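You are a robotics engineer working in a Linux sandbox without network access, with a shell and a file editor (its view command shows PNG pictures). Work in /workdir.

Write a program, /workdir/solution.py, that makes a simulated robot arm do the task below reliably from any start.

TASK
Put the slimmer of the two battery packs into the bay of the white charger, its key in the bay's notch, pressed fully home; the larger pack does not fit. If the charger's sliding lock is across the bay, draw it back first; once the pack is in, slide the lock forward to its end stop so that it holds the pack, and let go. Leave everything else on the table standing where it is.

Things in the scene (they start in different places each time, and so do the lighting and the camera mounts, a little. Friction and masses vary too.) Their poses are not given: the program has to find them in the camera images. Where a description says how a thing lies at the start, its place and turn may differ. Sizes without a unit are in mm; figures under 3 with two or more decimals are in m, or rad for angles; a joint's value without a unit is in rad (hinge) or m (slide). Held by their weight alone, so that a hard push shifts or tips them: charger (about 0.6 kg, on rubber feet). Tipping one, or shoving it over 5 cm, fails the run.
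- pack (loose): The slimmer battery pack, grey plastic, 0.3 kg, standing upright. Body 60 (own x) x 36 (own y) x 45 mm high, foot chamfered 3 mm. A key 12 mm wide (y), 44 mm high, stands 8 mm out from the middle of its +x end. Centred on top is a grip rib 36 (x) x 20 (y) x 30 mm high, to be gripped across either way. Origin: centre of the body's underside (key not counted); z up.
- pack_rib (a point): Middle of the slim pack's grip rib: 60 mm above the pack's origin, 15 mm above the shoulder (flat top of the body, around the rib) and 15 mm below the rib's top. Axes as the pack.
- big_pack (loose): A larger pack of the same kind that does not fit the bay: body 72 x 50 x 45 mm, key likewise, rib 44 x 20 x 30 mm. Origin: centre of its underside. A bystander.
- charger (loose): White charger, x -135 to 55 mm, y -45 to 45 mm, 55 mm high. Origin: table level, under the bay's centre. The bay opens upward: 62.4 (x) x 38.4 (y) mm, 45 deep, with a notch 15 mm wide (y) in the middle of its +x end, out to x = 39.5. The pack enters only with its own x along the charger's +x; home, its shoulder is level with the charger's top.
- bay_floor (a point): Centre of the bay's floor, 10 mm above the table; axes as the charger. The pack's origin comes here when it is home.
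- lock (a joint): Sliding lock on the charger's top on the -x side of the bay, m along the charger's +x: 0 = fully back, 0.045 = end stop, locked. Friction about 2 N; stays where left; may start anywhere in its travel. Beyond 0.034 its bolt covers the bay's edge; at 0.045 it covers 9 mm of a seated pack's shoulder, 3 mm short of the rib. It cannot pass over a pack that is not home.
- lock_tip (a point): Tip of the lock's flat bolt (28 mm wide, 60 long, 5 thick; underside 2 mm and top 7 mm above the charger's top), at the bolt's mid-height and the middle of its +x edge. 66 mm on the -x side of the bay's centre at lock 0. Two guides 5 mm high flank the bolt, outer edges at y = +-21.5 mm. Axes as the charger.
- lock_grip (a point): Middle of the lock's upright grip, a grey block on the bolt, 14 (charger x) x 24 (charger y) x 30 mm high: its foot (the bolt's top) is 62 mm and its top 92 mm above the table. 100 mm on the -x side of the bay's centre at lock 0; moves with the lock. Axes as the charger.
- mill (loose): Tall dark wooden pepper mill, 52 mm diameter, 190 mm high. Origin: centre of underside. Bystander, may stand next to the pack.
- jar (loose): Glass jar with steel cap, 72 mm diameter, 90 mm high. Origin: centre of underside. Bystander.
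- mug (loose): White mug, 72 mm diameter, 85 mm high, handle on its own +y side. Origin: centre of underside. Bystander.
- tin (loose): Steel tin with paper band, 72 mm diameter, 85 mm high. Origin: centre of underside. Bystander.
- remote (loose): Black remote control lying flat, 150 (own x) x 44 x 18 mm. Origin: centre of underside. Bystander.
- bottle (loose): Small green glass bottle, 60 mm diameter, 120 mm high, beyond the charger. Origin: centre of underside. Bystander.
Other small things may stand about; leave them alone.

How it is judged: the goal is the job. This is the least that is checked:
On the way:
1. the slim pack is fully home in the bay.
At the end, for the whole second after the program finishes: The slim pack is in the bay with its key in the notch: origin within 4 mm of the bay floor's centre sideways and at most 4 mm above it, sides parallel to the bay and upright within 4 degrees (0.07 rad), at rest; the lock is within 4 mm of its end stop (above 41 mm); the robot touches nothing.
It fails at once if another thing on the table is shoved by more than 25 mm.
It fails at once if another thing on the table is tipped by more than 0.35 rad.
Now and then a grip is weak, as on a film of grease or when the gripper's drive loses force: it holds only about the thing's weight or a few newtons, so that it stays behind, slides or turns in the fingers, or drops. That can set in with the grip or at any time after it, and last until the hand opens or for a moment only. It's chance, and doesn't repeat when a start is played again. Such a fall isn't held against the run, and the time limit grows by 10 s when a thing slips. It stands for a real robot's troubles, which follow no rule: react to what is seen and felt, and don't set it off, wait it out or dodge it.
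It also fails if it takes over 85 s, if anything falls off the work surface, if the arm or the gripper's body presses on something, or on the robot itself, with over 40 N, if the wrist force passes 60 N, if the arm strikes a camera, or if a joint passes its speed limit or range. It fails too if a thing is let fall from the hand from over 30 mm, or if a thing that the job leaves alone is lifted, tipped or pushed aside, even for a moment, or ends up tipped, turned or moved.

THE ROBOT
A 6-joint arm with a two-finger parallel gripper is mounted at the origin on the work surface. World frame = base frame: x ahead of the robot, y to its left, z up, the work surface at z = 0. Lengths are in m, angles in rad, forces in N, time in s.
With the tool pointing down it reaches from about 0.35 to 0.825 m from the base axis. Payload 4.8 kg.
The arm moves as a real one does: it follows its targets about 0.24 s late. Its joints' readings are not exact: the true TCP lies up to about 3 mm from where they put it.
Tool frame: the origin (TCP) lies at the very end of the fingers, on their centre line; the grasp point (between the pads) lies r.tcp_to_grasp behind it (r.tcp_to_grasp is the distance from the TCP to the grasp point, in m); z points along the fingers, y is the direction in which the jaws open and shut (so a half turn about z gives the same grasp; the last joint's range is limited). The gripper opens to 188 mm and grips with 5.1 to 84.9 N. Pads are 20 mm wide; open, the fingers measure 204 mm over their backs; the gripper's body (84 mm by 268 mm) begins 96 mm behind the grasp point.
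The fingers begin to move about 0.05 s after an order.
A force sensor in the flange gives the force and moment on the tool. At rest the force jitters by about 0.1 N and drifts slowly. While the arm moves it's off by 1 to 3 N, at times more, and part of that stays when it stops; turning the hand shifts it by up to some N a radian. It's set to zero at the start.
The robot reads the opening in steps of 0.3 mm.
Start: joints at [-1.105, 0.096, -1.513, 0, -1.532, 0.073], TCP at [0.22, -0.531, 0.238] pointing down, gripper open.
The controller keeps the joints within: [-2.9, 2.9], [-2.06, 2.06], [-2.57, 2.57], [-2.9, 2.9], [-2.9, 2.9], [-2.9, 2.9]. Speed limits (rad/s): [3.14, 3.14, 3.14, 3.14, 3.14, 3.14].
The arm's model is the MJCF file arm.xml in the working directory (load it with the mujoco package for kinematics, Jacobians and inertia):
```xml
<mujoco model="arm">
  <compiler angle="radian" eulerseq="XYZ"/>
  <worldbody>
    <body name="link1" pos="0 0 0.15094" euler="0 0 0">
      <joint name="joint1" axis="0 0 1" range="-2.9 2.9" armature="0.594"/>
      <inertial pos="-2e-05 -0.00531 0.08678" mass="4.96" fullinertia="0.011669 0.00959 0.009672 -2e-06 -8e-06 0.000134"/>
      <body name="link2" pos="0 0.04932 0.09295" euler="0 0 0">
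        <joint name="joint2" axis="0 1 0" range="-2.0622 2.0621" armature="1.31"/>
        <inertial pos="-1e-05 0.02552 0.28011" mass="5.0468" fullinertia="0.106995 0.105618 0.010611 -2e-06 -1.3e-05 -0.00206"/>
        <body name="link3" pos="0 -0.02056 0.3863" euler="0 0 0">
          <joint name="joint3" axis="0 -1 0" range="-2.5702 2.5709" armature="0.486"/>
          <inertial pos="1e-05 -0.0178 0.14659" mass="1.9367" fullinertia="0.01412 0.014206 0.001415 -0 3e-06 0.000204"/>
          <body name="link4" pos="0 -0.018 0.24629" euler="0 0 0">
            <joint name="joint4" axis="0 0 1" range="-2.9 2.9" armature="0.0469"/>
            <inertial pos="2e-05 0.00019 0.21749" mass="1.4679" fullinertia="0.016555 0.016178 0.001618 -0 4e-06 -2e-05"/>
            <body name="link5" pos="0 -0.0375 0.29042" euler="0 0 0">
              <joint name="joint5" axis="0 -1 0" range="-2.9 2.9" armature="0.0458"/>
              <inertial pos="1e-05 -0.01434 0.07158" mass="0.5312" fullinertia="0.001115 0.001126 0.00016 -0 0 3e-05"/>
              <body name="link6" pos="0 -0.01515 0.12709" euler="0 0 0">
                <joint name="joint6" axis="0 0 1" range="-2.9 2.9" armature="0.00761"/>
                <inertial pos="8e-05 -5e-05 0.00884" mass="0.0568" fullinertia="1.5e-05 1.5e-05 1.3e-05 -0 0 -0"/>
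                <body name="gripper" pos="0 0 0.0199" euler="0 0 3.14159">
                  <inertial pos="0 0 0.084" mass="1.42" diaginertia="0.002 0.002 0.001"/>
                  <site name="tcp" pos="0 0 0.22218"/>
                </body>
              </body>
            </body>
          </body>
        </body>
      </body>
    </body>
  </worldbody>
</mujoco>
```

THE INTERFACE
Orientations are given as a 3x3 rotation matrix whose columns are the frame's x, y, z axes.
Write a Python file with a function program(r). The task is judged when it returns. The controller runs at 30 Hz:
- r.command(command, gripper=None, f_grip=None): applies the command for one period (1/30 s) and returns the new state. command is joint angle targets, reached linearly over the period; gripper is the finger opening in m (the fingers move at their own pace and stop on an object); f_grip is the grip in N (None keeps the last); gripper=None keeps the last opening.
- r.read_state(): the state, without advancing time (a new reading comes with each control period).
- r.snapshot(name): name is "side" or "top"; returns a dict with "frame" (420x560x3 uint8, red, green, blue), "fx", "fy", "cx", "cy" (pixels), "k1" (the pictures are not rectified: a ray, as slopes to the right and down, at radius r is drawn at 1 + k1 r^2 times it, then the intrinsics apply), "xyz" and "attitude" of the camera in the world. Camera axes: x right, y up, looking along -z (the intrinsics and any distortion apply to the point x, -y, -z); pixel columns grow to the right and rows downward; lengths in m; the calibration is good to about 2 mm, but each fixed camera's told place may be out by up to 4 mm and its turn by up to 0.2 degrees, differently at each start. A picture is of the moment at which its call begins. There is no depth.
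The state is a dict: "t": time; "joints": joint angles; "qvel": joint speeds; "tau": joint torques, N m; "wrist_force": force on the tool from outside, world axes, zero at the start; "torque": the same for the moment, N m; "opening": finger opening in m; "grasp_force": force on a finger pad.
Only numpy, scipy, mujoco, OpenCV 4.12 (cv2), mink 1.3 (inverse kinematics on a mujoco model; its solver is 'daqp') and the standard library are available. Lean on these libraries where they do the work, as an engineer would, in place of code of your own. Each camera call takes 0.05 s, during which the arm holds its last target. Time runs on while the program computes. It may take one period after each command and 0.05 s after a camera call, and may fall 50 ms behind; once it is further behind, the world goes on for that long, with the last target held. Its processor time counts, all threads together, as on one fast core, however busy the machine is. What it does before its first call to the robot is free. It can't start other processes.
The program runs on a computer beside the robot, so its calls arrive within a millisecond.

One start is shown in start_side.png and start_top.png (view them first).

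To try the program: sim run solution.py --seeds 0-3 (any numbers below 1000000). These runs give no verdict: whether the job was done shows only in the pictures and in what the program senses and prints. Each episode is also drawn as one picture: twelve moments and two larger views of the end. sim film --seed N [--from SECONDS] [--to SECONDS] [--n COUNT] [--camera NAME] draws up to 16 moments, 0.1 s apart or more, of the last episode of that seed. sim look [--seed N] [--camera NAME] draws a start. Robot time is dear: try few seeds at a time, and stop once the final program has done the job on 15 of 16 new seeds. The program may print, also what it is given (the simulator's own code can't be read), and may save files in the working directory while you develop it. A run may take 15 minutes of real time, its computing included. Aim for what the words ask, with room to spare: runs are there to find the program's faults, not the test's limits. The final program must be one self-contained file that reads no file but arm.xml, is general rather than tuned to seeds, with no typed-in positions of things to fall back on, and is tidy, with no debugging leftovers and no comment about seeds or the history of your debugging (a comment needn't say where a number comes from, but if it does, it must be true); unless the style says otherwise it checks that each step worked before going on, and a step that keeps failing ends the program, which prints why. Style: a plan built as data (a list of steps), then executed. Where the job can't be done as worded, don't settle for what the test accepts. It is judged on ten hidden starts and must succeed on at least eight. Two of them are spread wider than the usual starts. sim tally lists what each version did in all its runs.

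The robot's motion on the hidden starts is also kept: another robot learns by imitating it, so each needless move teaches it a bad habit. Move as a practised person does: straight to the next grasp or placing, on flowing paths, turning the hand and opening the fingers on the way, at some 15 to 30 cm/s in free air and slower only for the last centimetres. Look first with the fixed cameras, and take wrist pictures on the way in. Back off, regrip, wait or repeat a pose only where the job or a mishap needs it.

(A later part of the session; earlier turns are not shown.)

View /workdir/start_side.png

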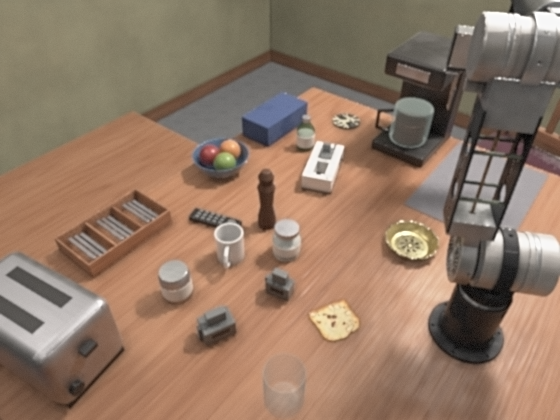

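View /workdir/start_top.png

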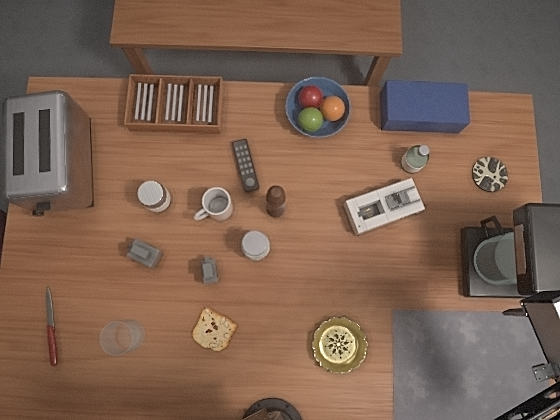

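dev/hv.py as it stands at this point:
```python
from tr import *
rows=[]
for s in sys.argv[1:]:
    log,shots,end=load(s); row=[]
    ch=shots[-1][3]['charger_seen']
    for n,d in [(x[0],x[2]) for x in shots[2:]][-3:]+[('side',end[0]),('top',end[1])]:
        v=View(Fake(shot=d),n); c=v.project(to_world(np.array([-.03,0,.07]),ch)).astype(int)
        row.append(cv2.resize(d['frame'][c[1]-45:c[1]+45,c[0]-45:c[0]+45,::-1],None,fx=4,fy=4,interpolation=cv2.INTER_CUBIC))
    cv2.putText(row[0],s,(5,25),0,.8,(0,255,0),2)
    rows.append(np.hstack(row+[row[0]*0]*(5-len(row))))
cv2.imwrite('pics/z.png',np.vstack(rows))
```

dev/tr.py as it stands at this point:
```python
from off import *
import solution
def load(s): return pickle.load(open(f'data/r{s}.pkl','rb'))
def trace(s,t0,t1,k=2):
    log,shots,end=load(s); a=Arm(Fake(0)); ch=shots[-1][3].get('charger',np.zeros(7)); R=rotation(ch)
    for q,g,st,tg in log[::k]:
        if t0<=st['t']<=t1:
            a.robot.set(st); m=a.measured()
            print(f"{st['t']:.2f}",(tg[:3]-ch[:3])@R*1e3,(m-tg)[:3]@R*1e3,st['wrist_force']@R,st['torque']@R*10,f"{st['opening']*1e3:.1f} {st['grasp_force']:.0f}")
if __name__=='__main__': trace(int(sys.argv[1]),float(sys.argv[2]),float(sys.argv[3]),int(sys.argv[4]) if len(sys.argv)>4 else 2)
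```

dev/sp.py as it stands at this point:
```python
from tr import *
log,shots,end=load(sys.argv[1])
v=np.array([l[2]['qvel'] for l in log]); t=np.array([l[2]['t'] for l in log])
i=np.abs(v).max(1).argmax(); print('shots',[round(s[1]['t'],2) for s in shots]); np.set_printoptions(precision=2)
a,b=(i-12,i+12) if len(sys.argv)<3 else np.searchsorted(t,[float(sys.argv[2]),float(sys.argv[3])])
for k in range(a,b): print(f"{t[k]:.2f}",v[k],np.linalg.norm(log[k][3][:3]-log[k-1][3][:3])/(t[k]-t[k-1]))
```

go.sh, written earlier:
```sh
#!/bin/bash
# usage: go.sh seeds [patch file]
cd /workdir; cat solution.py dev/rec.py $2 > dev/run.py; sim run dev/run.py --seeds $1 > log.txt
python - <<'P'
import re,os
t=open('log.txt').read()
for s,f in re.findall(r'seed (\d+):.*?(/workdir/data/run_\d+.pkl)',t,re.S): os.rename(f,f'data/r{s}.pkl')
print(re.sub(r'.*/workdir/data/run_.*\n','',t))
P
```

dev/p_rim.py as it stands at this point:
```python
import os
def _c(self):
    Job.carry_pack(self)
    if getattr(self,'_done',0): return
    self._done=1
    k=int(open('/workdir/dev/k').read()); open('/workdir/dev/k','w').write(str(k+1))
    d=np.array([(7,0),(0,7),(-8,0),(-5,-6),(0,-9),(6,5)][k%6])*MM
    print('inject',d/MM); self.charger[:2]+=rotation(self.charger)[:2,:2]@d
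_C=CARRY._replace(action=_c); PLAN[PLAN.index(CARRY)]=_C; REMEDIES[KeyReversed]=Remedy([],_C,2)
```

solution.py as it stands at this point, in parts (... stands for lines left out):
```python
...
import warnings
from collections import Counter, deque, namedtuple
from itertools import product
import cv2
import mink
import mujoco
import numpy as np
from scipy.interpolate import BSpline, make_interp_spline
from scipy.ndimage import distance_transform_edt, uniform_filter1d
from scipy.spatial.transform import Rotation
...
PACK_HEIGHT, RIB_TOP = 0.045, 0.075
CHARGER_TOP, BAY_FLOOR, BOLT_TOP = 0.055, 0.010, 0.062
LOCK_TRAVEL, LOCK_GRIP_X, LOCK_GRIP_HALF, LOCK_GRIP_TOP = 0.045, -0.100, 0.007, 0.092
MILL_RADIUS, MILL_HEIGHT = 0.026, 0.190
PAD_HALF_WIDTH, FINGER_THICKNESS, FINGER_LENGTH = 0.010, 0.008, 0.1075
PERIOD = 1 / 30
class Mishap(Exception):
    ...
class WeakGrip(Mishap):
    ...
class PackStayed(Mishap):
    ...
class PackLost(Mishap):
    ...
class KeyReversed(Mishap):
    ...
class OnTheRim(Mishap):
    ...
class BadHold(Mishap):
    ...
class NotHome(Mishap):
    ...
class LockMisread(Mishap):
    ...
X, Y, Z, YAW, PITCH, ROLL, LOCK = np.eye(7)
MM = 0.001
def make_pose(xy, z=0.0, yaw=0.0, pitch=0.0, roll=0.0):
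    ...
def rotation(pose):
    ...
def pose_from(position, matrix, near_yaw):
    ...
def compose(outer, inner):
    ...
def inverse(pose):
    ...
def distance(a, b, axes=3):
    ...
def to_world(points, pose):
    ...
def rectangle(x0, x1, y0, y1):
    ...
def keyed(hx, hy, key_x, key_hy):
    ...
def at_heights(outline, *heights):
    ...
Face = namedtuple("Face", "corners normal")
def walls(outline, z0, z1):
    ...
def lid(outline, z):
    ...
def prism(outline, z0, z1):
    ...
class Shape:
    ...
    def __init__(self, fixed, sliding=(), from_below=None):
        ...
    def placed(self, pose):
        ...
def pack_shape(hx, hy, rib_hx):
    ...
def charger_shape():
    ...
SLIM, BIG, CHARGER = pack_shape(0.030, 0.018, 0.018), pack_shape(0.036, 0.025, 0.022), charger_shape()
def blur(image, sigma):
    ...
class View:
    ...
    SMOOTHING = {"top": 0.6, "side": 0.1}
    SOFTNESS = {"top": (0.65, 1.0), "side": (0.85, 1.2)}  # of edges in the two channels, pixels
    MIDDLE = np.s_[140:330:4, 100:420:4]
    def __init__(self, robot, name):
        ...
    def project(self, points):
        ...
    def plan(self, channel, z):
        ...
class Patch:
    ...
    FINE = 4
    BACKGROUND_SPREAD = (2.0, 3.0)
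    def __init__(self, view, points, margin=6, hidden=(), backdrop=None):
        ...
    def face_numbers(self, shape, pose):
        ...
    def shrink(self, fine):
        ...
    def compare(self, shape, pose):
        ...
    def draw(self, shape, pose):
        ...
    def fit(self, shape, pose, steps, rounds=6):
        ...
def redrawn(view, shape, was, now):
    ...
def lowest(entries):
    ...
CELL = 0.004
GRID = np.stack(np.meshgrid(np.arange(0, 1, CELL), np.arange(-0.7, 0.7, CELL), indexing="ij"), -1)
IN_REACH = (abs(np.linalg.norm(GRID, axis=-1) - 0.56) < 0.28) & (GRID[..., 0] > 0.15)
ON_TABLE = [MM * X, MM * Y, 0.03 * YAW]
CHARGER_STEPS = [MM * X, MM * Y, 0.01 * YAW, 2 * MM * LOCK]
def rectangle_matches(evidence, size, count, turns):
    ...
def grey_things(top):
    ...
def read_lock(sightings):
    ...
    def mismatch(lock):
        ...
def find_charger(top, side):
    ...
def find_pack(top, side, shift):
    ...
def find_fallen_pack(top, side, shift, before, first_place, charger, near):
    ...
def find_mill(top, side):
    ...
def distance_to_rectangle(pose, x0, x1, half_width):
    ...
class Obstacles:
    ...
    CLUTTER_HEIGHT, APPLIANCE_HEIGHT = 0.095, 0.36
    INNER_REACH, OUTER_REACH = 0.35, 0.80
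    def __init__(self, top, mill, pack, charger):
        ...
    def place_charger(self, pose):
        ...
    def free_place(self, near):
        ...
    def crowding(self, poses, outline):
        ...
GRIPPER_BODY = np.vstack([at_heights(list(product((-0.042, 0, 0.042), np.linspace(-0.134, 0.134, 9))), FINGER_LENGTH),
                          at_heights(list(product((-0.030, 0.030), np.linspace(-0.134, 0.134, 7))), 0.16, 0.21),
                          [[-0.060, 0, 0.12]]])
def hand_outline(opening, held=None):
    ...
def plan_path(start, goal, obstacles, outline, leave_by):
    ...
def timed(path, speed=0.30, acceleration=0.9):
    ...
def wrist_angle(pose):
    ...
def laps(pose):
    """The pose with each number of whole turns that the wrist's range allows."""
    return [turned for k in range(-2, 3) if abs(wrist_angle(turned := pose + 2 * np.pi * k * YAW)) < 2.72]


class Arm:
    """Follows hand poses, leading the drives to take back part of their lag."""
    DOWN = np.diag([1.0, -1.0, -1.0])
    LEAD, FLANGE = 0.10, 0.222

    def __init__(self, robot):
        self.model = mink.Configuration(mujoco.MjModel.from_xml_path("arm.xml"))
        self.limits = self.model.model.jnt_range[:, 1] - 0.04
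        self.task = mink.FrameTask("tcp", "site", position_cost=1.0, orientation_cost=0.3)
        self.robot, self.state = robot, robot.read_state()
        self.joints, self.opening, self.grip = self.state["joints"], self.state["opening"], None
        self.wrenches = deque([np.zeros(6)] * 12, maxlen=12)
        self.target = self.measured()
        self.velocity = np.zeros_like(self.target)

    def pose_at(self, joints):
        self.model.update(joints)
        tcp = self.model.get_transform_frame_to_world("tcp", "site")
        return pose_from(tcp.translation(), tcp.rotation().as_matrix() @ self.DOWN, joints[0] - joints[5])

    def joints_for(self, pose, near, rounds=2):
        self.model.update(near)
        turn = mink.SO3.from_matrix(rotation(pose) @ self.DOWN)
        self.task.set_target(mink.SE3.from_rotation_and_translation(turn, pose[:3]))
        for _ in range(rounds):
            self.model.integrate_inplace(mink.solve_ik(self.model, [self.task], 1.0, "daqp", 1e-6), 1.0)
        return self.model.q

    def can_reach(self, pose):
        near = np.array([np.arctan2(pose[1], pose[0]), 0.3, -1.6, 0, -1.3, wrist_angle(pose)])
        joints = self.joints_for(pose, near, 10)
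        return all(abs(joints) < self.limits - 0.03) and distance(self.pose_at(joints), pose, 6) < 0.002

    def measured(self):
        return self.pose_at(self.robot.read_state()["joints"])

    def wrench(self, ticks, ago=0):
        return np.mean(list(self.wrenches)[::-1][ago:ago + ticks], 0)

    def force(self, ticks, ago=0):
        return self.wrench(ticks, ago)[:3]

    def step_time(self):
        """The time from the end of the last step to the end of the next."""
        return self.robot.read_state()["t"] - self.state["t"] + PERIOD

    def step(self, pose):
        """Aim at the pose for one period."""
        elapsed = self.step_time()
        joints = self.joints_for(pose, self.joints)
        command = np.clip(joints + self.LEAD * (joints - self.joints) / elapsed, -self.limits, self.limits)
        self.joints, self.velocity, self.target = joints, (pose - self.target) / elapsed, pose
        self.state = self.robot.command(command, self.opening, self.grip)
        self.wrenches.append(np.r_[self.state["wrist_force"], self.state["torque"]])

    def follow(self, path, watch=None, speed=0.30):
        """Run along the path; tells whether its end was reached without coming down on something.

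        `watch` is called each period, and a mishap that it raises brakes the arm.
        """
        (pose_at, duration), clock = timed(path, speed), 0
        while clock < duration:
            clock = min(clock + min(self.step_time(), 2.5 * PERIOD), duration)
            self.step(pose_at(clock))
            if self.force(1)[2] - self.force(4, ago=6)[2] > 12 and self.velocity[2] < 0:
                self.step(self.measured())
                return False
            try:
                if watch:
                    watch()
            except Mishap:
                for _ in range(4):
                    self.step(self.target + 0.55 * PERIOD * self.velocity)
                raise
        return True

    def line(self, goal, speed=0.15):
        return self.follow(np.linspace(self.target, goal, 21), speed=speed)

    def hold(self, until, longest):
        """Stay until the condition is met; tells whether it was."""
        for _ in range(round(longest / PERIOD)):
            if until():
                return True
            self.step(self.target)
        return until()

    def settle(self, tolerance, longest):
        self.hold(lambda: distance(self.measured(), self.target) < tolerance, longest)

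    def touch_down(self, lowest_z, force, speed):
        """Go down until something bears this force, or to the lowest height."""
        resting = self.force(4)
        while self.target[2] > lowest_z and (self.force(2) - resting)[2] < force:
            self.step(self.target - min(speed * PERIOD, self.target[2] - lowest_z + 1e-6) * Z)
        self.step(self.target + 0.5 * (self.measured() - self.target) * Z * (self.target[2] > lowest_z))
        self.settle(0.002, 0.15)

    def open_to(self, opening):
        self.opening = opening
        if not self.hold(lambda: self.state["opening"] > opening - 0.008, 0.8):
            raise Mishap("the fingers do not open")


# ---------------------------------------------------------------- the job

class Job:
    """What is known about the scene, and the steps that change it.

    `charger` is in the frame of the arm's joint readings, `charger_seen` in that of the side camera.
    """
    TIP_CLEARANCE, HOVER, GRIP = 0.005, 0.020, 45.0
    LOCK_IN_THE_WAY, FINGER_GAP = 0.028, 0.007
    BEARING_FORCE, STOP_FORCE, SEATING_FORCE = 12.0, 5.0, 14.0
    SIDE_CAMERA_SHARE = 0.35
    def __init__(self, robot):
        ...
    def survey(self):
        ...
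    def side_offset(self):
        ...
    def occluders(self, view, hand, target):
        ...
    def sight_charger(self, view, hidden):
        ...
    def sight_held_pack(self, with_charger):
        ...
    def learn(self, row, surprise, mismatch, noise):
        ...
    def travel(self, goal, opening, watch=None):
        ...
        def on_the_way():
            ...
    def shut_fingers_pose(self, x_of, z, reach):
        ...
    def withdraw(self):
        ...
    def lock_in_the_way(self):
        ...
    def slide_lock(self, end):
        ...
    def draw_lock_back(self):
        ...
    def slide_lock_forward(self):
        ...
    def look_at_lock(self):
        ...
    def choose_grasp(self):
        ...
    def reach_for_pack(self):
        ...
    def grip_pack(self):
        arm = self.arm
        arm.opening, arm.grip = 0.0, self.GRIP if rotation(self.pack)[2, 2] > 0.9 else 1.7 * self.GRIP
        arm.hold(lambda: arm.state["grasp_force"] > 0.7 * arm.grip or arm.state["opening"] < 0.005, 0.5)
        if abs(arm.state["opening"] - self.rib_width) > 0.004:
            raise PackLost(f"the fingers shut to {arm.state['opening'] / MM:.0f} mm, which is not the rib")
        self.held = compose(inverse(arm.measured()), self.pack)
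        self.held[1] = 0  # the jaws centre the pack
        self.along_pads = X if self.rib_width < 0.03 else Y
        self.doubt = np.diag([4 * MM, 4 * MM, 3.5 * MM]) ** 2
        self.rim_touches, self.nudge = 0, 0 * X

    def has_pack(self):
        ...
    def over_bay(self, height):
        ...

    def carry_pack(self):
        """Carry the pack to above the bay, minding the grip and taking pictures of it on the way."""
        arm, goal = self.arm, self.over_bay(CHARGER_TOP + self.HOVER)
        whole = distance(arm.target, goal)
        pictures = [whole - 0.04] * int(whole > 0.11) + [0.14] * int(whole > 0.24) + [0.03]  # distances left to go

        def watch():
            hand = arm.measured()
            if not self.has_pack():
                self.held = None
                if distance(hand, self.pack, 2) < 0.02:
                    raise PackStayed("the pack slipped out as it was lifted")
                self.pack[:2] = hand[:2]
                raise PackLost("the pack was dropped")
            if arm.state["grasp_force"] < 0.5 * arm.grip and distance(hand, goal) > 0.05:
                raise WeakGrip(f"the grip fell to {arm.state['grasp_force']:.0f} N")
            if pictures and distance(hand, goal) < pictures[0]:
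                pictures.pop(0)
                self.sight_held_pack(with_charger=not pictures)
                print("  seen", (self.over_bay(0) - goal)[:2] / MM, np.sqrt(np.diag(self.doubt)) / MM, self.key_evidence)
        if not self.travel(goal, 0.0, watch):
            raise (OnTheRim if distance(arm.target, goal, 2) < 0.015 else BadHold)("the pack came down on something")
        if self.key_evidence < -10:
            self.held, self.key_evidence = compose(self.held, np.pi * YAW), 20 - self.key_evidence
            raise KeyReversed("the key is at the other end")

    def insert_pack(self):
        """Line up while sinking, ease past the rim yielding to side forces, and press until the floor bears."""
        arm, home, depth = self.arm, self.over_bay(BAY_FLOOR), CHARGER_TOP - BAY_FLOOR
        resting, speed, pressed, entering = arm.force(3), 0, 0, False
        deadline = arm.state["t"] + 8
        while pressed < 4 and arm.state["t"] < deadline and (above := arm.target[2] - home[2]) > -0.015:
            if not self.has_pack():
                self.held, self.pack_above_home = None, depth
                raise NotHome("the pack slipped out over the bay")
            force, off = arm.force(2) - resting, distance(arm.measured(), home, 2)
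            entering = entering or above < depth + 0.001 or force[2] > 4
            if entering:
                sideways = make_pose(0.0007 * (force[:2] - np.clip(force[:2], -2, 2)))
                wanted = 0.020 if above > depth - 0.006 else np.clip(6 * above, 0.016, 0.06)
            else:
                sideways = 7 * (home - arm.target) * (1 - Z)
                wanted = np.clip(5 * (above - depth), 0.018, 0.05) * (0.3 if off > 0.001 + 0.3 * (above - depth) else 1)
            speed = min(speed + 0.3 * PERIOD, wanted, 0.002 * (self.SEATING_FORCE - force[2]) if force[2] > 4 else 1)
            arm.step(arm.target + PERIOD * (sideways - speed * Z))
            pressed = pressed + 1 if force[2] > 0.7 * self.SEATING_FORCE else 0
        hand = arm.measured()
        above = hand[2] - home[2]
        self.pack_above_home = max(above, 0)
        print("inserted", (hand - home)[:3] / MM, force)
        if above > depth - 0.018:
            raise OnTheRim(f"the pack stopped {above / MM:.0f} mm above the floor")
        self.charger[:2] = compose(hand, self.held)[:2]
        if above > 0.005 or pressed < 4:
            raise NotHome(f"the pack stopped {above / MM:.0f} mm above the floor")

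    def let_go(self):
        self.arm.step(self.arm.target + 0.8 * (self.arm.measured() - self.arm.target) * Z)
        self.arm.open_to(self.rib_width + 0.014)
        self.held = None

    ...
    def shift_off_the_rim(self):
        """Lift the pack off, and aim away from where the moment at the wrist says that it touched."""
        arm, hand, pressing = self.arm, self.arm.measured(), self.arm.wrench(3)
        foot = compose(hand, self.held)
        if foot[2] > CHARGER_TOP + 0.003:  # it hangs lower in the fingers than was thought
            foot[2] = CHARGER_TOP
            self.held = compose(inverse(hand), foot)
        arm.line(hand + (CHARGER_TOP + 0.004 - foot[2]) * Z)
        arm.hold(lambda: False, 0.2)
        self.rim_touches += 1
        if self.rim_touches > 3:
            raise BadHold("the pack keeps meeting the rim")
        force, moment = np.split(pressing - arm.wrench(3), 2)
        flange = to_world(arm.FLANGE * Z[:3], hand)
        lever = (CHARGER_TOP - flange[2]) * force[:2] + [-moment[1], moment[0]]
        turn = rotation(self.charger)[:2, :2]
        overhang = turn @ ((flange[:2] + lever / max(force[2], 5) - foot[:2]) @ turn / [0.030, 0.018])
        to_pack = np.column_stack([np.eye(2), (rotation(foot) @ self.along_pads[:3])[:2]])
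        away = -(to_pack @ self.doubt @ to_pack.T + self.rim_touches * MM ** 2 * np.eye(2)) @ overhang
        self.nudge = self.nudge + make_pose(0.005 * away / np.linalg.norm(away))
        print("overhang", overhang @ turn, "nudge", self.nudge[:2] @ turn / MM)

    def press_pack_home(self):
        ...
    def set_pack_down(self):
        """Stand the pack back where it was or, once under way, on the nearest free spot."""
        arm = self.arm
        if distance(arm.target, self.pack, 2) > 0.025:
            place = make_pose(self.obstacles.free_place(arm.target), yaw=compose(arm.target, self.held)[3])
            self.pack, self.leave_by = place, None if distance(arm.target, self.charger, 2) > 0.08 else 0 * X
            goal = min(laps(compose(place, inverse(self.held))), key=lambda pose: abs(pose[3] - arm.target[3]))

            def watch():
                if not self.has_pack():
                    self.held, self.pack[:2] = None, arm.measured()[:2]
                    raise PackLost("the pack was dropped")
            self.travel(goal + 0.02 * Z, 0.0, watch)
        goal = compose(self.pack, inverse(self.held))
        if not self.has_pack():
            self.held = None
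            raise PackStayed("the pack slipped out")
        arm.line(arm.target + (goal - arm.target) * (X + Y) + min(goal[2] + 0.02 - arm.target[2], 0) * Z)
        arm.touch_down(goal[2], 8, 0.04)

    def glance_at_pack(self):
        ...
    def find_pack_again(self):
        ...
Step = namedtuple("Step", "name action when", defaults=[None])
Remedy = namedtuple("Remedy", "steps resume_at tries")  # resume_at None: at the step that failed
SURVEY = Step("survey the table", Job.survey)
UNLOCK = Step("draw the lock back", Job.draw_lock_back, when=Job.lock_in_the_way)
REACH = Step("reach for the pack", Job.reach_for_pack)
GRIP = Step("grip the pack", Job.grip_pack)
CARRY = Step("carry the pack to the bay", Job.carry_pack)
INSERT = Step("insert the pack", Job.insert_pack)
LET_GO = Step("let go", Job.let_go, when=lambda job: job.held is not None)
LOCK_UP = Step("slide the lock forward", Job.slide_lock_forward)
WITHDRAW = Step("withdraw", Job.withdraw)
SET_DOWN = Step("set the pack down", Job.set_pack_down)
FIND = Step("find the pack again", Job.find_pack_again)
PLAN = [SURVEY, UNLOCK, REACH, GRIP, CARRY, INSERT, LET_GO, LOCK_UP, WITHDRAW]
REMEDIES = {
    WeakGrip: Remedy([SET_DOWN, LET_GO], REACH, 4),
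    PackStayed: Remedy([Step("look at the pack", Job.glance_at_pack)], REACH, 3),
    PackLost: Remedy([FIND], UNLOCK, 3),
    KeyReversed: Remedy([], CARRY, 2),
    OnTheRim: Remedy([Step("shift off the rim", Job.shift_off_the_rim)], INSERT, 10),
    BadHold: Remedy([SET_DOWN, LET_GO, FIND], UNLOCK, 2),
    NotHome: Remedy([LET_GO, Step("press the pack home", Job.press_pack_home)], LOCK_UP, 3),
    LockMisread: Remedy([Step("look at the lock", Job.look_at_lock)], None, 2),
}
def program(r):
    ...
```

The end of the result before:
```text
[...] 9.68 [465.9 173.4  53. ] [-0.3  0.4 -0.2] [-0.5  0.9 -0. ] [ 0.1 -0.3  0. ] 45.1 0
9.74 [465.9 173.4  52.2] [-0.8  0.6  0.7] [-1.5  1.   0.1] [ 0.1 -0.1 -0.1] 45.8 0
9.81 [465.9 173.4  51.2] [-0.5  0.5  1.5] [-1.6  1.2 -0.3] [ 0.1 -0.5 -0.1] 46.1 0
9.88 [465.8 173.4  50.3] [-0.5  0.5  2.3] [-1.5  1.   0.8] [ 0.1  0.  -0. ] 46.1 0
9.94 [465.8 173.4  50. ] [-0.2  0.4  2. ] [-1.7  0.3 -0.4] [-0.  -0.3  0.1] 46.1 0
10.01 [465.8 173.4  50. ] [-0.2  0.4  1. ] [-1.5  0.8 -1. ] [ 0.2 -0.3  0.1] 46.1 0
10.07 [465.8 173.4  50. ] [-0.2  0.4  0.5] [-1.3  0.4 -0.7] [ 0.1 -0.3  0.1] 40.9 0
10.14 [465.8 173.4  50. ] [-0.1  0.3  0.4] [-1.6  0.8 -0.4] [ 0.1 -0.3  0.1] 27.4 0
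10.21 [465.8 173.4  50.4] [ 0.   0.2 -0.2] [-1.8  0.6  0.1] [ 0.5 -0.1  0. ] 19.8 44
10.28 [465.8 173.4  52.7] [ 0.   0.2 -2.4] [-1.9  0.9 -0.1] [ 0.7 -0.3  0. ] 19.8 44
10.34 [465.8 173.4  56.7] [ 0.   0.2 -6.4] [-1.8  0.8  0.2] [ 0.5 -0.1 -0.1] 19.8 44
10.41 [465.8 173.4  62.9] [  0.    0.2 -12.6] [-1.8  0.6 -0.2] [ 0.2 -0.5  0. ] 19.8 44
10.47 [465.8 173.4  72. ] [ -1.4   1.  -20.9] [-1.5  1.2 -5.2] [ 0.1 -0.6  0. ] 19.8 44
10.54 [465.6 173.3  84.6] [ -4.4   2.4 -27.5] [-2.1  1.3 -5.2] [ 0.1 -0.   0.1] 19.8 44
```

```bash
cd /workdir && export OMP_NUM_THREADS=1 && python - <<'E'
s=open('solution.py').read()
def rep(a,b,n=1):
    global s
    assert s.count(a)==n,(s.count(a),a); s=s.replace(a,b)
rep("GRIP = 0.005, 0.020, 45.0","GRIP = 0.005, 0.020, 70.0")
rep("BEARING_FORCE, STOP_FORCE, SEATING_FORCE = 12.0, 5.0, 14.0","BEARING_FORCE, STOP_FORCE, RIM_FORCE, SEATING_FORCE = 12.0, 5.0, 10.5, 14.0")
rep("arm.opening, arm.grip = 0.0, self.GRIP if rotation(self.pack)[2, 2] > 0.9 else 1.7 * self.GRIP","arm.opening, arm.grip = 0.0, self.GRIP")
rep('''        def watch():
            hand = arm.measured()
            if not self.has_pack():''','''        grips = deque([self.GRIP] * 3, maxlen=3)

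        def watch():
            hand = arm.measured()
            grips.append(arm.state["grasp_force"])
            if not self.has_pack():''')
rep('''left to go

        grips''','''left to go
        grips''')
rep('''            if arm.state["grasp_force"] < 0.5 * arm.grip and distance(hand, goal) > 0.05:
                raise WeakGrip(f"the grip fell to {arm.state['grasp_force']:.0f} N")''','''            if max(grips) < 0.4 * self.GRIP and distance(hand, goal) > 0.05:
                raise WeakGrip(f"the grip fell to {grips[-1]:.0f} N")''')
rep('''            force, off = arm.force(2) - resting, distance(arm.measured(), home, 2)
            entering = entering or above < depth + 0.001 or force[2] > 4
            if entering:
                sideways = make_pose(0.0007 * (force[:2] - np.clip(force[:2], -2, 2)))
                wanted = 0.020 if above > depth - 0.006 else np.clip(6 * above, 0.016, 0.06)
''','''            force, hand = arm.force(2) - resting, arm.measured()
            off, sunk = distance(hand, home, 2), home[2] + depth - hand[2]
            if sunk < 0.006 and force[2] > self.RIM_FORCE:
                raise OnTheRim("the pack has met the rim")
            entering = entering or sunk > -0.002 or force[2] > 4
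            if entering:
                sideways = make_pose(0.0007 * (force[:2] - np.clip(force[:2], -2, 2)))
                wanted = 0.018 if sunk < 0.004 else np.clip(6 * above, 0.016, 0.06)
''')
rep('''        arm.line(hand + (CHARGER_TOP + 0.004 - foot[2]) * Z)
        arm.hold(lambda: False, 0.2)
''','''        arm.step(hand)
        arm.line(hand + (CHARGER_TOP + 0.010 - foot[2]) * Z)
        arm.settle(0.003, 0.6)
''')
open('solution.py','w').write(s)
E
echo 0 > dev/k; dev/go.sh 16 dev/p_rim.py; echo 4 > dev/k; dev/go.sh 20 dev/p_rim.py;  dev/go.sh 21 dev/p_rim.py
```

```text
seed 16: ran (22.02 s, 0.47 s of it while the program computed)
  peaks (forces smoothed over 0.04 s; joint_speed as a share of its limit): {'wrist_N': 21.55, 'joint_speed': 0.36}
  printed:
      0.0 s: survey the table
      0.6 s: draw the lock back
    lock 0.8858902635058875 True
      4.5 s: reach for the pack
      7.3 s: grip the pack
      7.6 s: carry the pack to the bay
      seen [-5.26  1.2 ] [2.43 2.74 2.76] 104.75011
      seen [-4.11  1.87] [1.8  2.58 2.65] 129.03302
      seen [-5.49  3.72] [1.29 2.49 2.53] 153.31639
    inject [7. 0.]
     10.3 s: insert the pack
             mishap: the pack has met the rim
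     11.5 s: shift off the rim
    overhang [0.56 0.88] nudge [-2.87 -4.09]
     12.2 s: insert the pack
             mishap: the pack has met the rim
     13.2 s: shift off the rim
    overhang [ 1.01 -0.36] nudge [-7.75 -3.  ]
     13.9 s: insert the pack
    inserted [-0.3  -1.11 -0.02] [-0.56  0.26 13.48]
     16.3 s: let go
     16.4 s: slide the lock forward
    lock -0.1440278791937366 True
     19.9 s: withdraw
    Done: the pack is home and the lock is at its end stop.
    end 20.6
seed 16 drawn, picture: /workdir/pics/film_74_16.png
1 run

seed 20: ran (23.23 s, 0.67 s of it while the program computed)
  peaks (forces smoothed over 0.04 s; joint_speed as a share of its limit): {'wrist_N': 21.56, 'joint_speed': 0.21}
  printed:
      0.0 s: survey the table
      0.8 s: reach for the pack
      4.6 s: grip the pack
      4.8 s: carry the pack to the bay
             mishap: the pack slipped out as it was lifted
      5.4 s: look at the pack
      5.5 s: reach for the pack
      6.7 s: grip the pack
      6.9 s: carry the pack to the bay
      seen [0.8  3.21] [2.81 2.6  2.9 ] 184.228
      seen [-1.22  6.05] [1.72 2.38 2.53] 180.65164
      seen [-3.64  7.67] [1.19 2.25 2.3 ] 229.0432
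    inject [ 0. -9.]
      9.9 s: insert the pack
             mishap: the pack has met the rim
     11.1 s: shift off the rim
    overhang [ 0.5  -0.77] nudge [-3.18  3.86]
     11.8 s: insert the pack
             mishap: the pack has met the rim
     13.1 s: shift off the rim
    overhang [-1.26 -0.86] nudge [1.12 6.41]
     13.8 s: insert the pack
             mishap: the pack has met the rim
     14.9 s: shift off the rim
    overhang [ 1.51 -0.11] nudge [-3.88  6.32]
     15.6 s: insert the pack
    inserted [-0.53 -0.86  0.26] [-6.54  0.37 16.29]
     17.9 s: let go
     18.1 s: slide the lock forward
    lock 1.403077840040106 True
     21.1 s: withdraw
    Done: the pack is home and the lock is at its end stop.
    end 21.8
seed 20 drawn, picture: /workdir/pics/film_75_20.png
1 run

seed 21: ran (19.47 s, 0.62 s of it while the program computed)
  peaks (forces smoothed over 0.04 s; joint_speed as a share of its limit): {'wrist_N': 19.85, 'joint_speed': 0.23}
  printed:
      0.0 s: survey the table
      0.7 s: reach for the pack
      4.7 s: grip the pack
      4.9 s: carry the pack to the bay
      seen [-0.07  1.34] [2.76 2.57 2.8 ] 167.74692
      seen [-0.52  0.31] [2.44 1.56 2.45] 234.53256
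      seen [-0.47  0.9 ] [2.08 1.14 2.11] 266.41574
    inject [6. 5.]
      7.7 s: insert the pack
             mishap: the pack has met the rim
      8.8 s: shift off the rim
    overhang [1.49 0.34] nudge [-4.58 -2.01]
      9.6 s: insert the pack
             mishap: the pack has met the rim
     10.8 s: shift off the rim
    overhang [0.5  1.47] nudge [-6.63 -6.57]
     11.5 s: insert the pack
    inserted [ 0.17 -1.17  0.19] [ 0.22 -2.07 14.72]
     13.8 s: let go
     14.0 s: slide the lock forward
    lock 0.523117495131696 True
     17.3 s: withdraw
    Done: the pack is home and the lock is at its end stop.
    end 18.1
seed 21 drawn, picture: /workdir/pics/film_76_21.png
1 run
```

```bash
cd /workdir && export OMP_NUM_THREADS=1 && python - <<'E'
s=open('solution.py').read()
def rep(a,b,n=1):
    global s
    assert s.count(a)==n,(s.count(a),a); s=s.replace(a,b)
rep('''        arm, hand, pressing = self.arm, self.arm.measured(), self.arm.wrench(3)
        foot''','''        arm = self.arm
        arm.ease_off(0.35)
        pressing, hand = arm.still_wrench(), arm.measured()
        foot''')
rep("pressing - arm.wrench(3), 2)","pressing - arm.still_wrench(), 2)")
rep("if self.rim_touches > 3:","if self.rim_touches > 4:")
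rep('''    def wrench(self, ticks, ago=0):
        return np.mean(list(self.wrenches)[::-1][ago:ago + ticks], 0)

    def force(self, ticks, ago=0):
        return self.wrench(ticks, ago)[:3]
''','''    def force(self, ticks, ago=0):
        return np.mean(list(self.wrenches)[::-1][ago:ago + ticks], 0)[:3]

    def still_wrench(self):
        """Force and moment, averaged over a short standstill."""
        for _ in range(6):
            self.step(self.target)
        return np.mean(list(self.wrenches)[-5:], 0)
''')
rep('''    def touch_down(self, lowest''','''    def ease_off(self, share):
        """Take back a share of the depth by which the target lies below the hand."""
        self.step(self.target + share * (self.measured() - self.target) * Z)

    def touch_down(self, lowest''')
rep('''        self.step(self.target + 0.5 * (self.measured() - self.target) * Z * (self.target[2] > lowest_z))
''','''        if self.target[2] > lowest_z:
            self.ease_off(0.5)
''')
rep("self.arm.step(self.arm.target + 0.8 * (self.arm.measured() - self.arm.target) * Z)","self.arm.ease_off(0.8)")
open('solution.py','w').write(s)
E
cat > dev/p_key.py <<'E'
def _s(self):
    Job.survey(self); self.pack[3]-=np.pi; self.key_evidence=5.
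PLAN[0]=SURVEY._replace(action=_s)
E
cat > dev/p_drop.py <<'E'
# open the fingers once, when the given distance is left to go
_k=[float(x) for x in open('/workdir/dev/k').read().split()]
_cmd=_Rec.command
def _command(s,q,gripper=None,f_grip=None):
    j=s.job
    if not hasattr(s,'n') and j.held is not None:
        m=j.arm.target
        if (_k[0]==0 and distance(m,j.pack,2)>_k[1]) or (_k[0]==1 and distance(m,j.charger,2)<_k[1] and m[2]<_k[2]): s.n=0; print('inject drop',m[:3])
    if hasattr(s,'n') and s.n<4:
        s.n+=1; gripper=j.rib_width+0.004
    return _cmd(s,q,gripper,f_grip)
_Rec.command=_command
E
dev/go.sh 22 dev/p_key.py; echo 0 0.03 > dev/k; dev/go.sh 23-24 dev/p_drop.py
```

```text
seed 22: ran (19.57 s, 0.55 s of it while the program computed)
  peaks (forces smoothed over 0.04 s; joint_speed as a share of its limit): {'wrist_N': 22.3, 'joint_speed': 0.81}
  printed:
      0.0 s: survey the table
      0.7 s: reach for the pack
      4.0 s: grip the pack
      4.2 s: carry the pack to the bay
      seen [-0.13  5.  ] [2.04 2.93 2.85] 4.9274445
      seen [-1.54  7.26] [1.38 2.74 2.73] -10.111191
             mishap: the key is at the other end
      8.8 s: carry the pack to the bay
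      seen [ 0.46 -0.26] [1.07 1.21 1.17] 19.656952
     11.4 s: insert the pack
    inserted [ 0.54 -0.13 -8.19] [-1.05  1.98 13.19]
     14.3 s: let go
     14.4 s: slide the lock forward
    lock -0.31359717183488883 True
     17.4 s: withdraw
    Done: the pack is home and the lock is at its end stop.
    end 18.2
seed 22 drawn, picture: /workdir/pics/film_77_22.png
1 run

seed 23: ran (9.94 s, 1.44 s of it while the program computed)
  peaks (forces smoothed over 0.04 s; joint_speed as a share of its limit): {'wrist_N': 6.13, 'joint_speed': 0.42}
  printed:
      0.0 s: survey the table
      0.7 s: reach for the pack
      3.6 s: grip the pack
      3.9 s: carry the pack to the bay
    inject drop [ 0.54 -0.08  0.17]
             mishap: the grip fell to 0 N
      5.0 s: set the pack down
             mishap: the pack was dropped
      5.1 s: find the pack again
    found [ 0.5  -0.07  0.02  1.11  0.   -1.57  0.  ]
      8.5 s: reach for the pack
    Giving up at 'reach for the pack': the pack cannot be reached as it lies.
    end 8.5
seed 24: ran (26.52 s, 1.49 s of it while the program computed)
  peaks (forces smoothed over 0.04 s; joint_speed as a share of its limit): {'wrist_N': 22.95, 'joint_speed': 0.66}
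  printed:
      0.0 s: survey the table
      0.6 s: draw the lock back
    lock -4.153936637864515 True
      4.5 s: reach for the pack
      6.8 s: grip the pack
      7.0 s: carry the pack to the bay
    inject drop [ 0.48 -0.05  0.16]
             mishap: the grip fell to 0 N
      8.1 s: set the pack down
             mishap: the pack was dropped
      8.2 s: find the pack again
    found [ 0.47 -0.08  0.02  2.93  0.   -1.57  0.  ]
     11.6 s: reach for the pack
     14.6 s: grip the pack
     14.9 s: carry the pack to the bay
      seen [ 1.47 -1.31] [1.63 1.79 3.5 ] 84.40756
      seen [-1.46  0.95] [1.5  1.35 1.83] 106.755005
     17.6 s: insert the pack
    inserted [-0.11 -0.66 -1.71] [ 4.11 -2.69 15.13]
     20.1 s: let go
     20.3 s: slide the lock forward
    lock -0.1933467580329598 True
     24.4 s: withdraw
    Done: the pack is home and the lock is at its end stop.
    end 25.1
seed 23 drawn, picture: /workdir/pics/film_79_23.png
seed 24 drawn, picture: /workdir/pics/film_79_24.png
2 run
```

```bash
cd /workdir && export OMP_NUM_THREADS=1 && python dev/hv.py 22 24; python - <<'E'
import sys; sys.path.insert(0,'dev')
from tr import *
log,shots,end=load(23)
a=np.hstack([end[0]['frame'],end[1]['frame']])[...,::-1]; cv2.imwrite('pics/e.png',cv2.resize(a,None,fx=1.7,fy=1.7,interpolation=cv2.INTER_CUBIC))
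E
python dev/tr.py 22 11 14.6 3; python dev/sp.py 22
```

View /workdir/pics/z.png

View /workdir/pics/e.png

```text
11.03 [ -5.7   0.1 153.3] [9.2 2.3 7.9] [ 1.3  0.5 -2.7] [ 0.6 -6.3 -0.2] 19.8 57
11.13 [ -5.8   0.1 142.3] [ 9.   2.1 11.9] [ 0.4 -1.7 -2.5] [-0.2 -6.3 -0.2] 19.8 57
11.23 [ -5.8   0.1 133.4] [ 9.   2.2 10.7] [-0.3  0.6 -3.9] [-0.1 -7.2 -0.3] 19.8 57
11.33 [ -5.8   0.1 129.9] [7.4 0.6 8.1] [-0.2  1.  -2.3] [-0.  -6.  -0.2] 19.8 57
11.43 [ -5.8   0.1 129.2] [ 5.7 -3.2  3.8] [-0.2 -0.1 -4.2] [ 0.  -6.9 -0.2] 19.8 57
11.53 [ -6.   -0.2 127.2] [ 5.1 -2.5  3.7] [-0.2  0.5 -3.8] [ 0.4 -7.1 -0.3] 19.8 57
11.63 [ -6.   -0.3 122.5] [ 3.5 -1.9  6.2] [-0.5  0.5 -2.3] [-0.1 -6.5 -0.1] 19.8 57
11.73 [ -6.1  -0.3 117.5] [ 2.1 -1.2  6.8] [-0.2  0.3 -3.3] [ 0.2 -7.  -0.2] 19.8 57
11.83 [ -6.1  -0.3 114. ] [ 1.1 -0.5  5. ] [-0.9 -0.6 -2.5] [-0.1 -6.8 -0.1] 19.8 57
11.93 [ -6.1  -0.3 111.9] [ 0.6 -0.1  3. ] [ 0.2  1.  -2.7] [ 0.1 -7.1 -0.3] 19.8 57
12.03 [ -6.1  -0.3 110.1] [ 0.2 -0.   2.4] [-0.1  1.  -2.1] [-0.1 -6.8 -0.4] 19.8 57
12.13 [ -6.1  -0.3 108.3] [-0.  -0.2  2.4] [-0.1  0.5 -2.3] [-0.1 -6.9 -0.1] 19.8 57
12.23 [ -6.1  -0.3 106.5] [-0.1 -0.1  2.4] [ 0.1  0.9 -2.9] [ 0.  -6.9 -0.1] 19.8 57
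12.33 [ -6.1  -0.3 104.7] [-0.1 -0.1  2.3] [-0.6  0.7 -2.7] [-0.  -6.9 -0.1] 19.8 57
12.43 [ -6.1  -0.3 102.9] [-0.  -0.   2.3] [-0.4  0.7 -2.5] [-0.1 -6.9 -0.2] 19.8 57
12.53 [ -6.1  -0.3 100.1] [-0.  -0.   3.3] [-0.4  1.1 -2.5] [ 0.  -6.9 -0.3] 19.8 57
12.63 [-6.1 -0.3 94.6] [-0.1 -0.2  6.4] [ 0.   0.2 -1.8] [-0.2 -7.  -0.1] 19.8 57
12.73 [-6.1 -0.3 88.6] [-0.  -0.2  7.5] [-0.  0. -2.] [-0.  -6.9 -0.1] 19.8 57
12.83 [-6.1 -0.3 82.6] [0.  0.  7.5] [-0.3  0.8 -2.8] [-0.  -7.  -0.1] 19.8 57
12.93 [-6.1 -0.3 76.6] [0.1 0.  7.6] [-0.1  0.5 -2.8] [-0.  -7.  -0.1] 19.8 57
13.03 [-6.1 -0.3 70.9] [ 0.1 -0.   7.3] [-0.5  1.4 -3.1] [-0.  -7.  -0.4] 19.8 57
13.13 [-6.1 -0.3 67.6] [0.2 0.1 4.8] [-0.6  1.  -3.8] [-0.1 -7.1 -0.2] 19.8 57
13.23 [-6.1 -0.3 65.8] [0.2 0.1 2.6] [-0.3  0.9 -2.9] [-0.1 -7.  -0.4] 19.8 57
13.33 [-6.1 -0.3 64.2] [ 0.1 -0.1  2.2] [ 0.5  0.8 -2.3] [-0.1 -7.   0. ] 19.8 57
13.43 [-6.1 -0.3 62.6] [-0.1 -0.2  2.4] [-0.9  1.1 -0.6] [ 0.5 -4.8 -0.3] 19.8 57
13.53 [-6.1 -0.3 61. ] [-0.6 -0.6  3.8] [1.3 0.7 4.1] [ 1.  -4.6 -0.3] 19.8 57
13.63 [-6.1 -0.3 59.8] [-0.9 -0.6  4.1] [0.9 0.8 5.9] [ 1.  -2.6 -0.1] 19.8 57
13.73 [-6.1 -0.3 58.7] [-0.6 -0.5  3. ] [1.5 0.4 5.5] [ 0.5 -3.  -0. ] 19.8 57
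13.83 [-6.1 -0.3 57.6] [-0.4 -0.5  2.5] [2.  0.6 5.4] [ 0.5 -2.8  0.1] 19.8 57
13.93 [-6.1 -0.3 56.5] [-0.3 -0.5  2. ] [1.4 0.4 5.5] [ 0.4 -3.   0.1] 19.8 57
14.03 [-6.1 -0.3 55.5] [-0.1 -0.5  1.7] [1.  0.6 5.2] [ 0.4 -3.1  0.1] 19.8 57
14.13 [-6.1 -0.3 54.3] [-0.1 -0.5  1.9] [1.3 0.7 7.7] [ 1.3 -2.3 -0. ] 19.8 58
14.23 [-6.1 -0.3 53.8] [-0.2 -0.5  2.2] [ 2.4  0.9 10.4] [ 1.3 -1.8  0.1] 19.8 58
14.33 [-6.1 -0.3 55.5] [-0.3 -0.5  0.4] [ 2.5  0.7 11.6] [ 1.3 -1.7  0.1] 19.8 58
14.43 [-6.1 -0.3 55.5] [-0.5 -2.5  0.3] [ 0.7 -0.3  9.7] [-6.4  1.2  2. ] 29.6 5
14.53 [-6.1 -0.3 57.1] [-0.5 -3.  -1.2] [ 0.2 -3.1  7.9] [-7.2  0.6  2.5] 33.2 4
shots [0.0, 0.05, 7.98, 8.57, 8.78]
9.97 [ 0.28 -0.46 -0.5  -0.44  0.6   2.1 ] 0.002321143721525699
10.00 [ 0.31 -0.44 -0.48 -0.49  0.57  2.15] 0.002328114123092331
10.03 [ 0.33 -0.42 -0.46 -0.54  0.55  2.2 ] 0.0023281141230918254
10.07 [ 0.35 -0.39 -0.43 -0.57  0.51  2.23] 0.0023211437215265255
10.10 [ 0.37 -0.36 -0.4  -0.56  0.48  2.25] 0.002328114123092455
10.13 [ 0.39 -0.33 -0.38 -0.54  0.44  2.24] 0.0023281141230915015
10.17 [ 0.44 -0.29 -0.35 -0.74  0.4   2.46] 0.0023211437215265255
10.20 [ 0.45 -0.25 -0.31 -0.77  0.35  2.47] 0.00232811412309195
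10.23 [ 0.45 -0.22 -0.28 -0.81  0.3   2.51] 0.002328114123092331
10.27 [ 0.45 -0.18 -0.25 -0.83  0.25  2.53] 0.002321143721525699
10.30 [ 0.45 -0.13 -0.21 -0.85  0.19  2.51] 0.002328114123092655
10.33 [ 0.46 -0.09 -0.17 -0.87  0.14  2.53] 0.002328114123092455
10.37 [ 0.46 -0.05 -0.13 -0.87  0.08  2.54] 0.002321143721525789
10.40 [ 0.45 -0.   -0.09 -0.87  0.02  2.54] 0.002328114195303334
10.43 [ 0.44  0.01 -0.07 -0.85 -0.    2.52] 0.0023281323361663787
10.47 [ 0.44  0.01 -0.02 -0.84 -0.04  2.5 ] 0.0023219510022941996
10.50 [ 0.44  0.07  0.04 -0.84 -0.07  2.5 ] 0.0023370986031177286
10.53 [ 0.43  0.13  0.02 -0.79 -0.21  2.5 ] 0.0023774198618244967
10.57 [ 0.41  0.21  0.05 -0.72 -0.29  2.39] 0.0025169108925615974
10.60 [ 0.4   0.24  0.11 -0.68 -0.34  2.35] 0.0029484460004246486
10.63 [ 0.38  0.28  0.18 -0.65 -0.36  2.3 ] 0.0038632962398804844
10.67 [ 0.37  0.31  0.24 -0.61 -0.38  2.25] 0.005432155437379527
10.70 [ 0.34  0.35  0.29 -0.54 -0.42  2.19] 0.007853475794226277
10.73 [ 0.29  0.38  0.32 -0.51 -0.47  2.21] 0.01116924709541018
```

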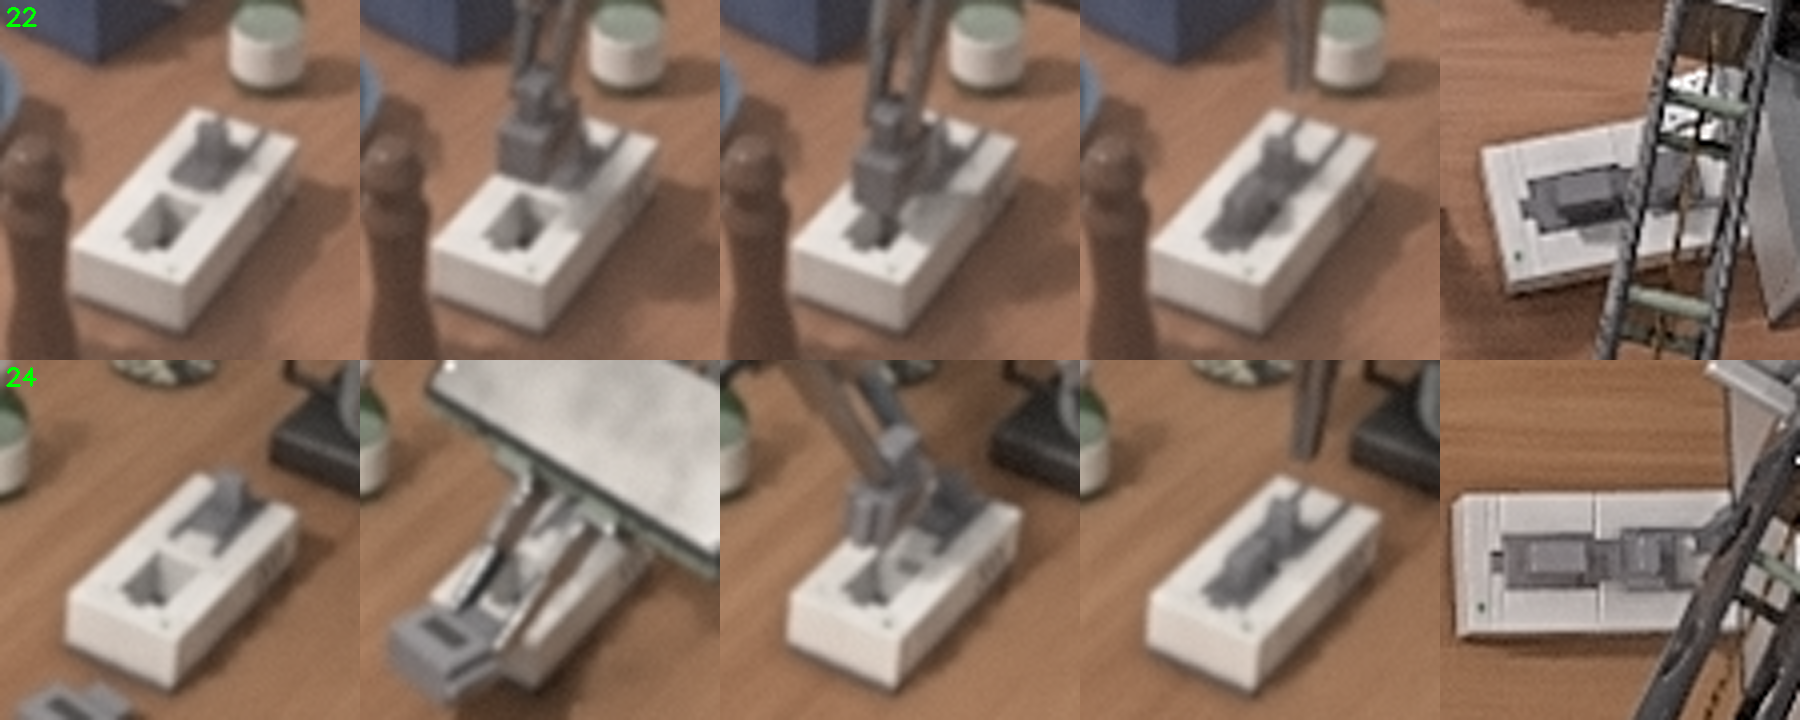

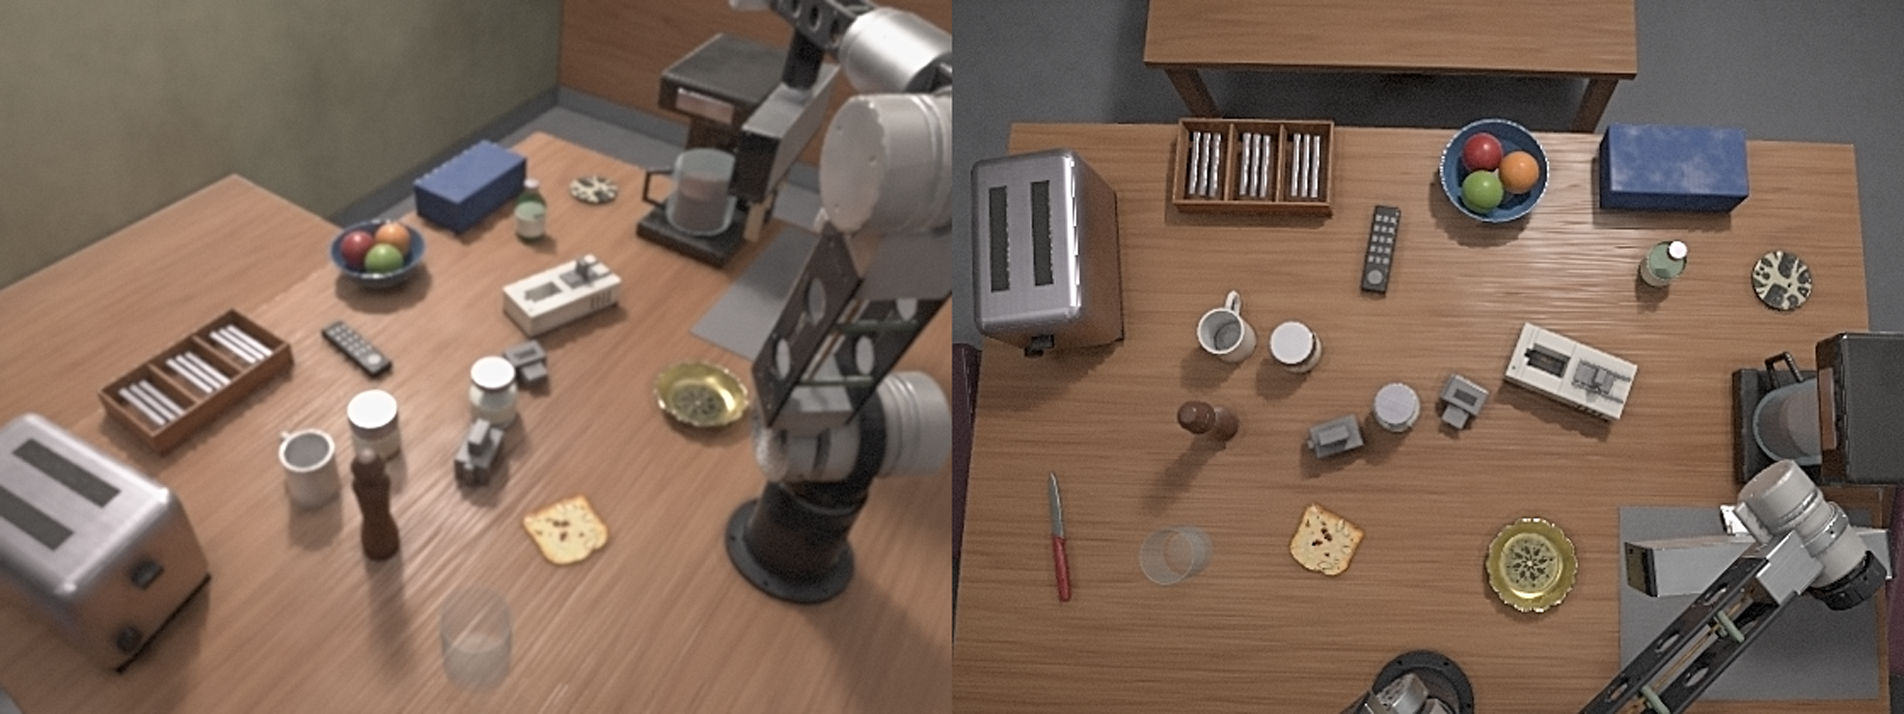

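```bash
cd /workdir && export OMP_NUM_THREADS=1 && cat > dev/t9.py <<'E'
from tr import *
np.set_printoptions(precision=2)
j=Job(Fake(23)); j.survey(); j.pack=np.array([.5,-.07,.018,1.11,0,-np.pi/2,0]); print(j.charger)
cr=j.arm.can_reach
def c(p):
    near = np.array([np.arctan2(p[1], p[0]), 0.3, -1.6, 0, -1.3, wrist_angle(p)]); q=j.arm.joints_for(p,near,10)
    print(p[:6],q,distance(j.arm.pose_at(q),p,6),cr(p)); return cr(p)
j.arm.can_reach=c
try: print(j.choose_grasp())
except Exception as e: print(e)
E
python dev/t9.py
```

```text
[ 0.53 -0.19  0.    1.21  0.    0.    0.02]
[ 0.45 -0.04  0.01 -0.46 -0.77  0.  ] [ 0.39 -0.36 -2.57 -0.86 -0.76  1.49] 0.16627095662116023 False
the pack cannot be reached as it lies
```

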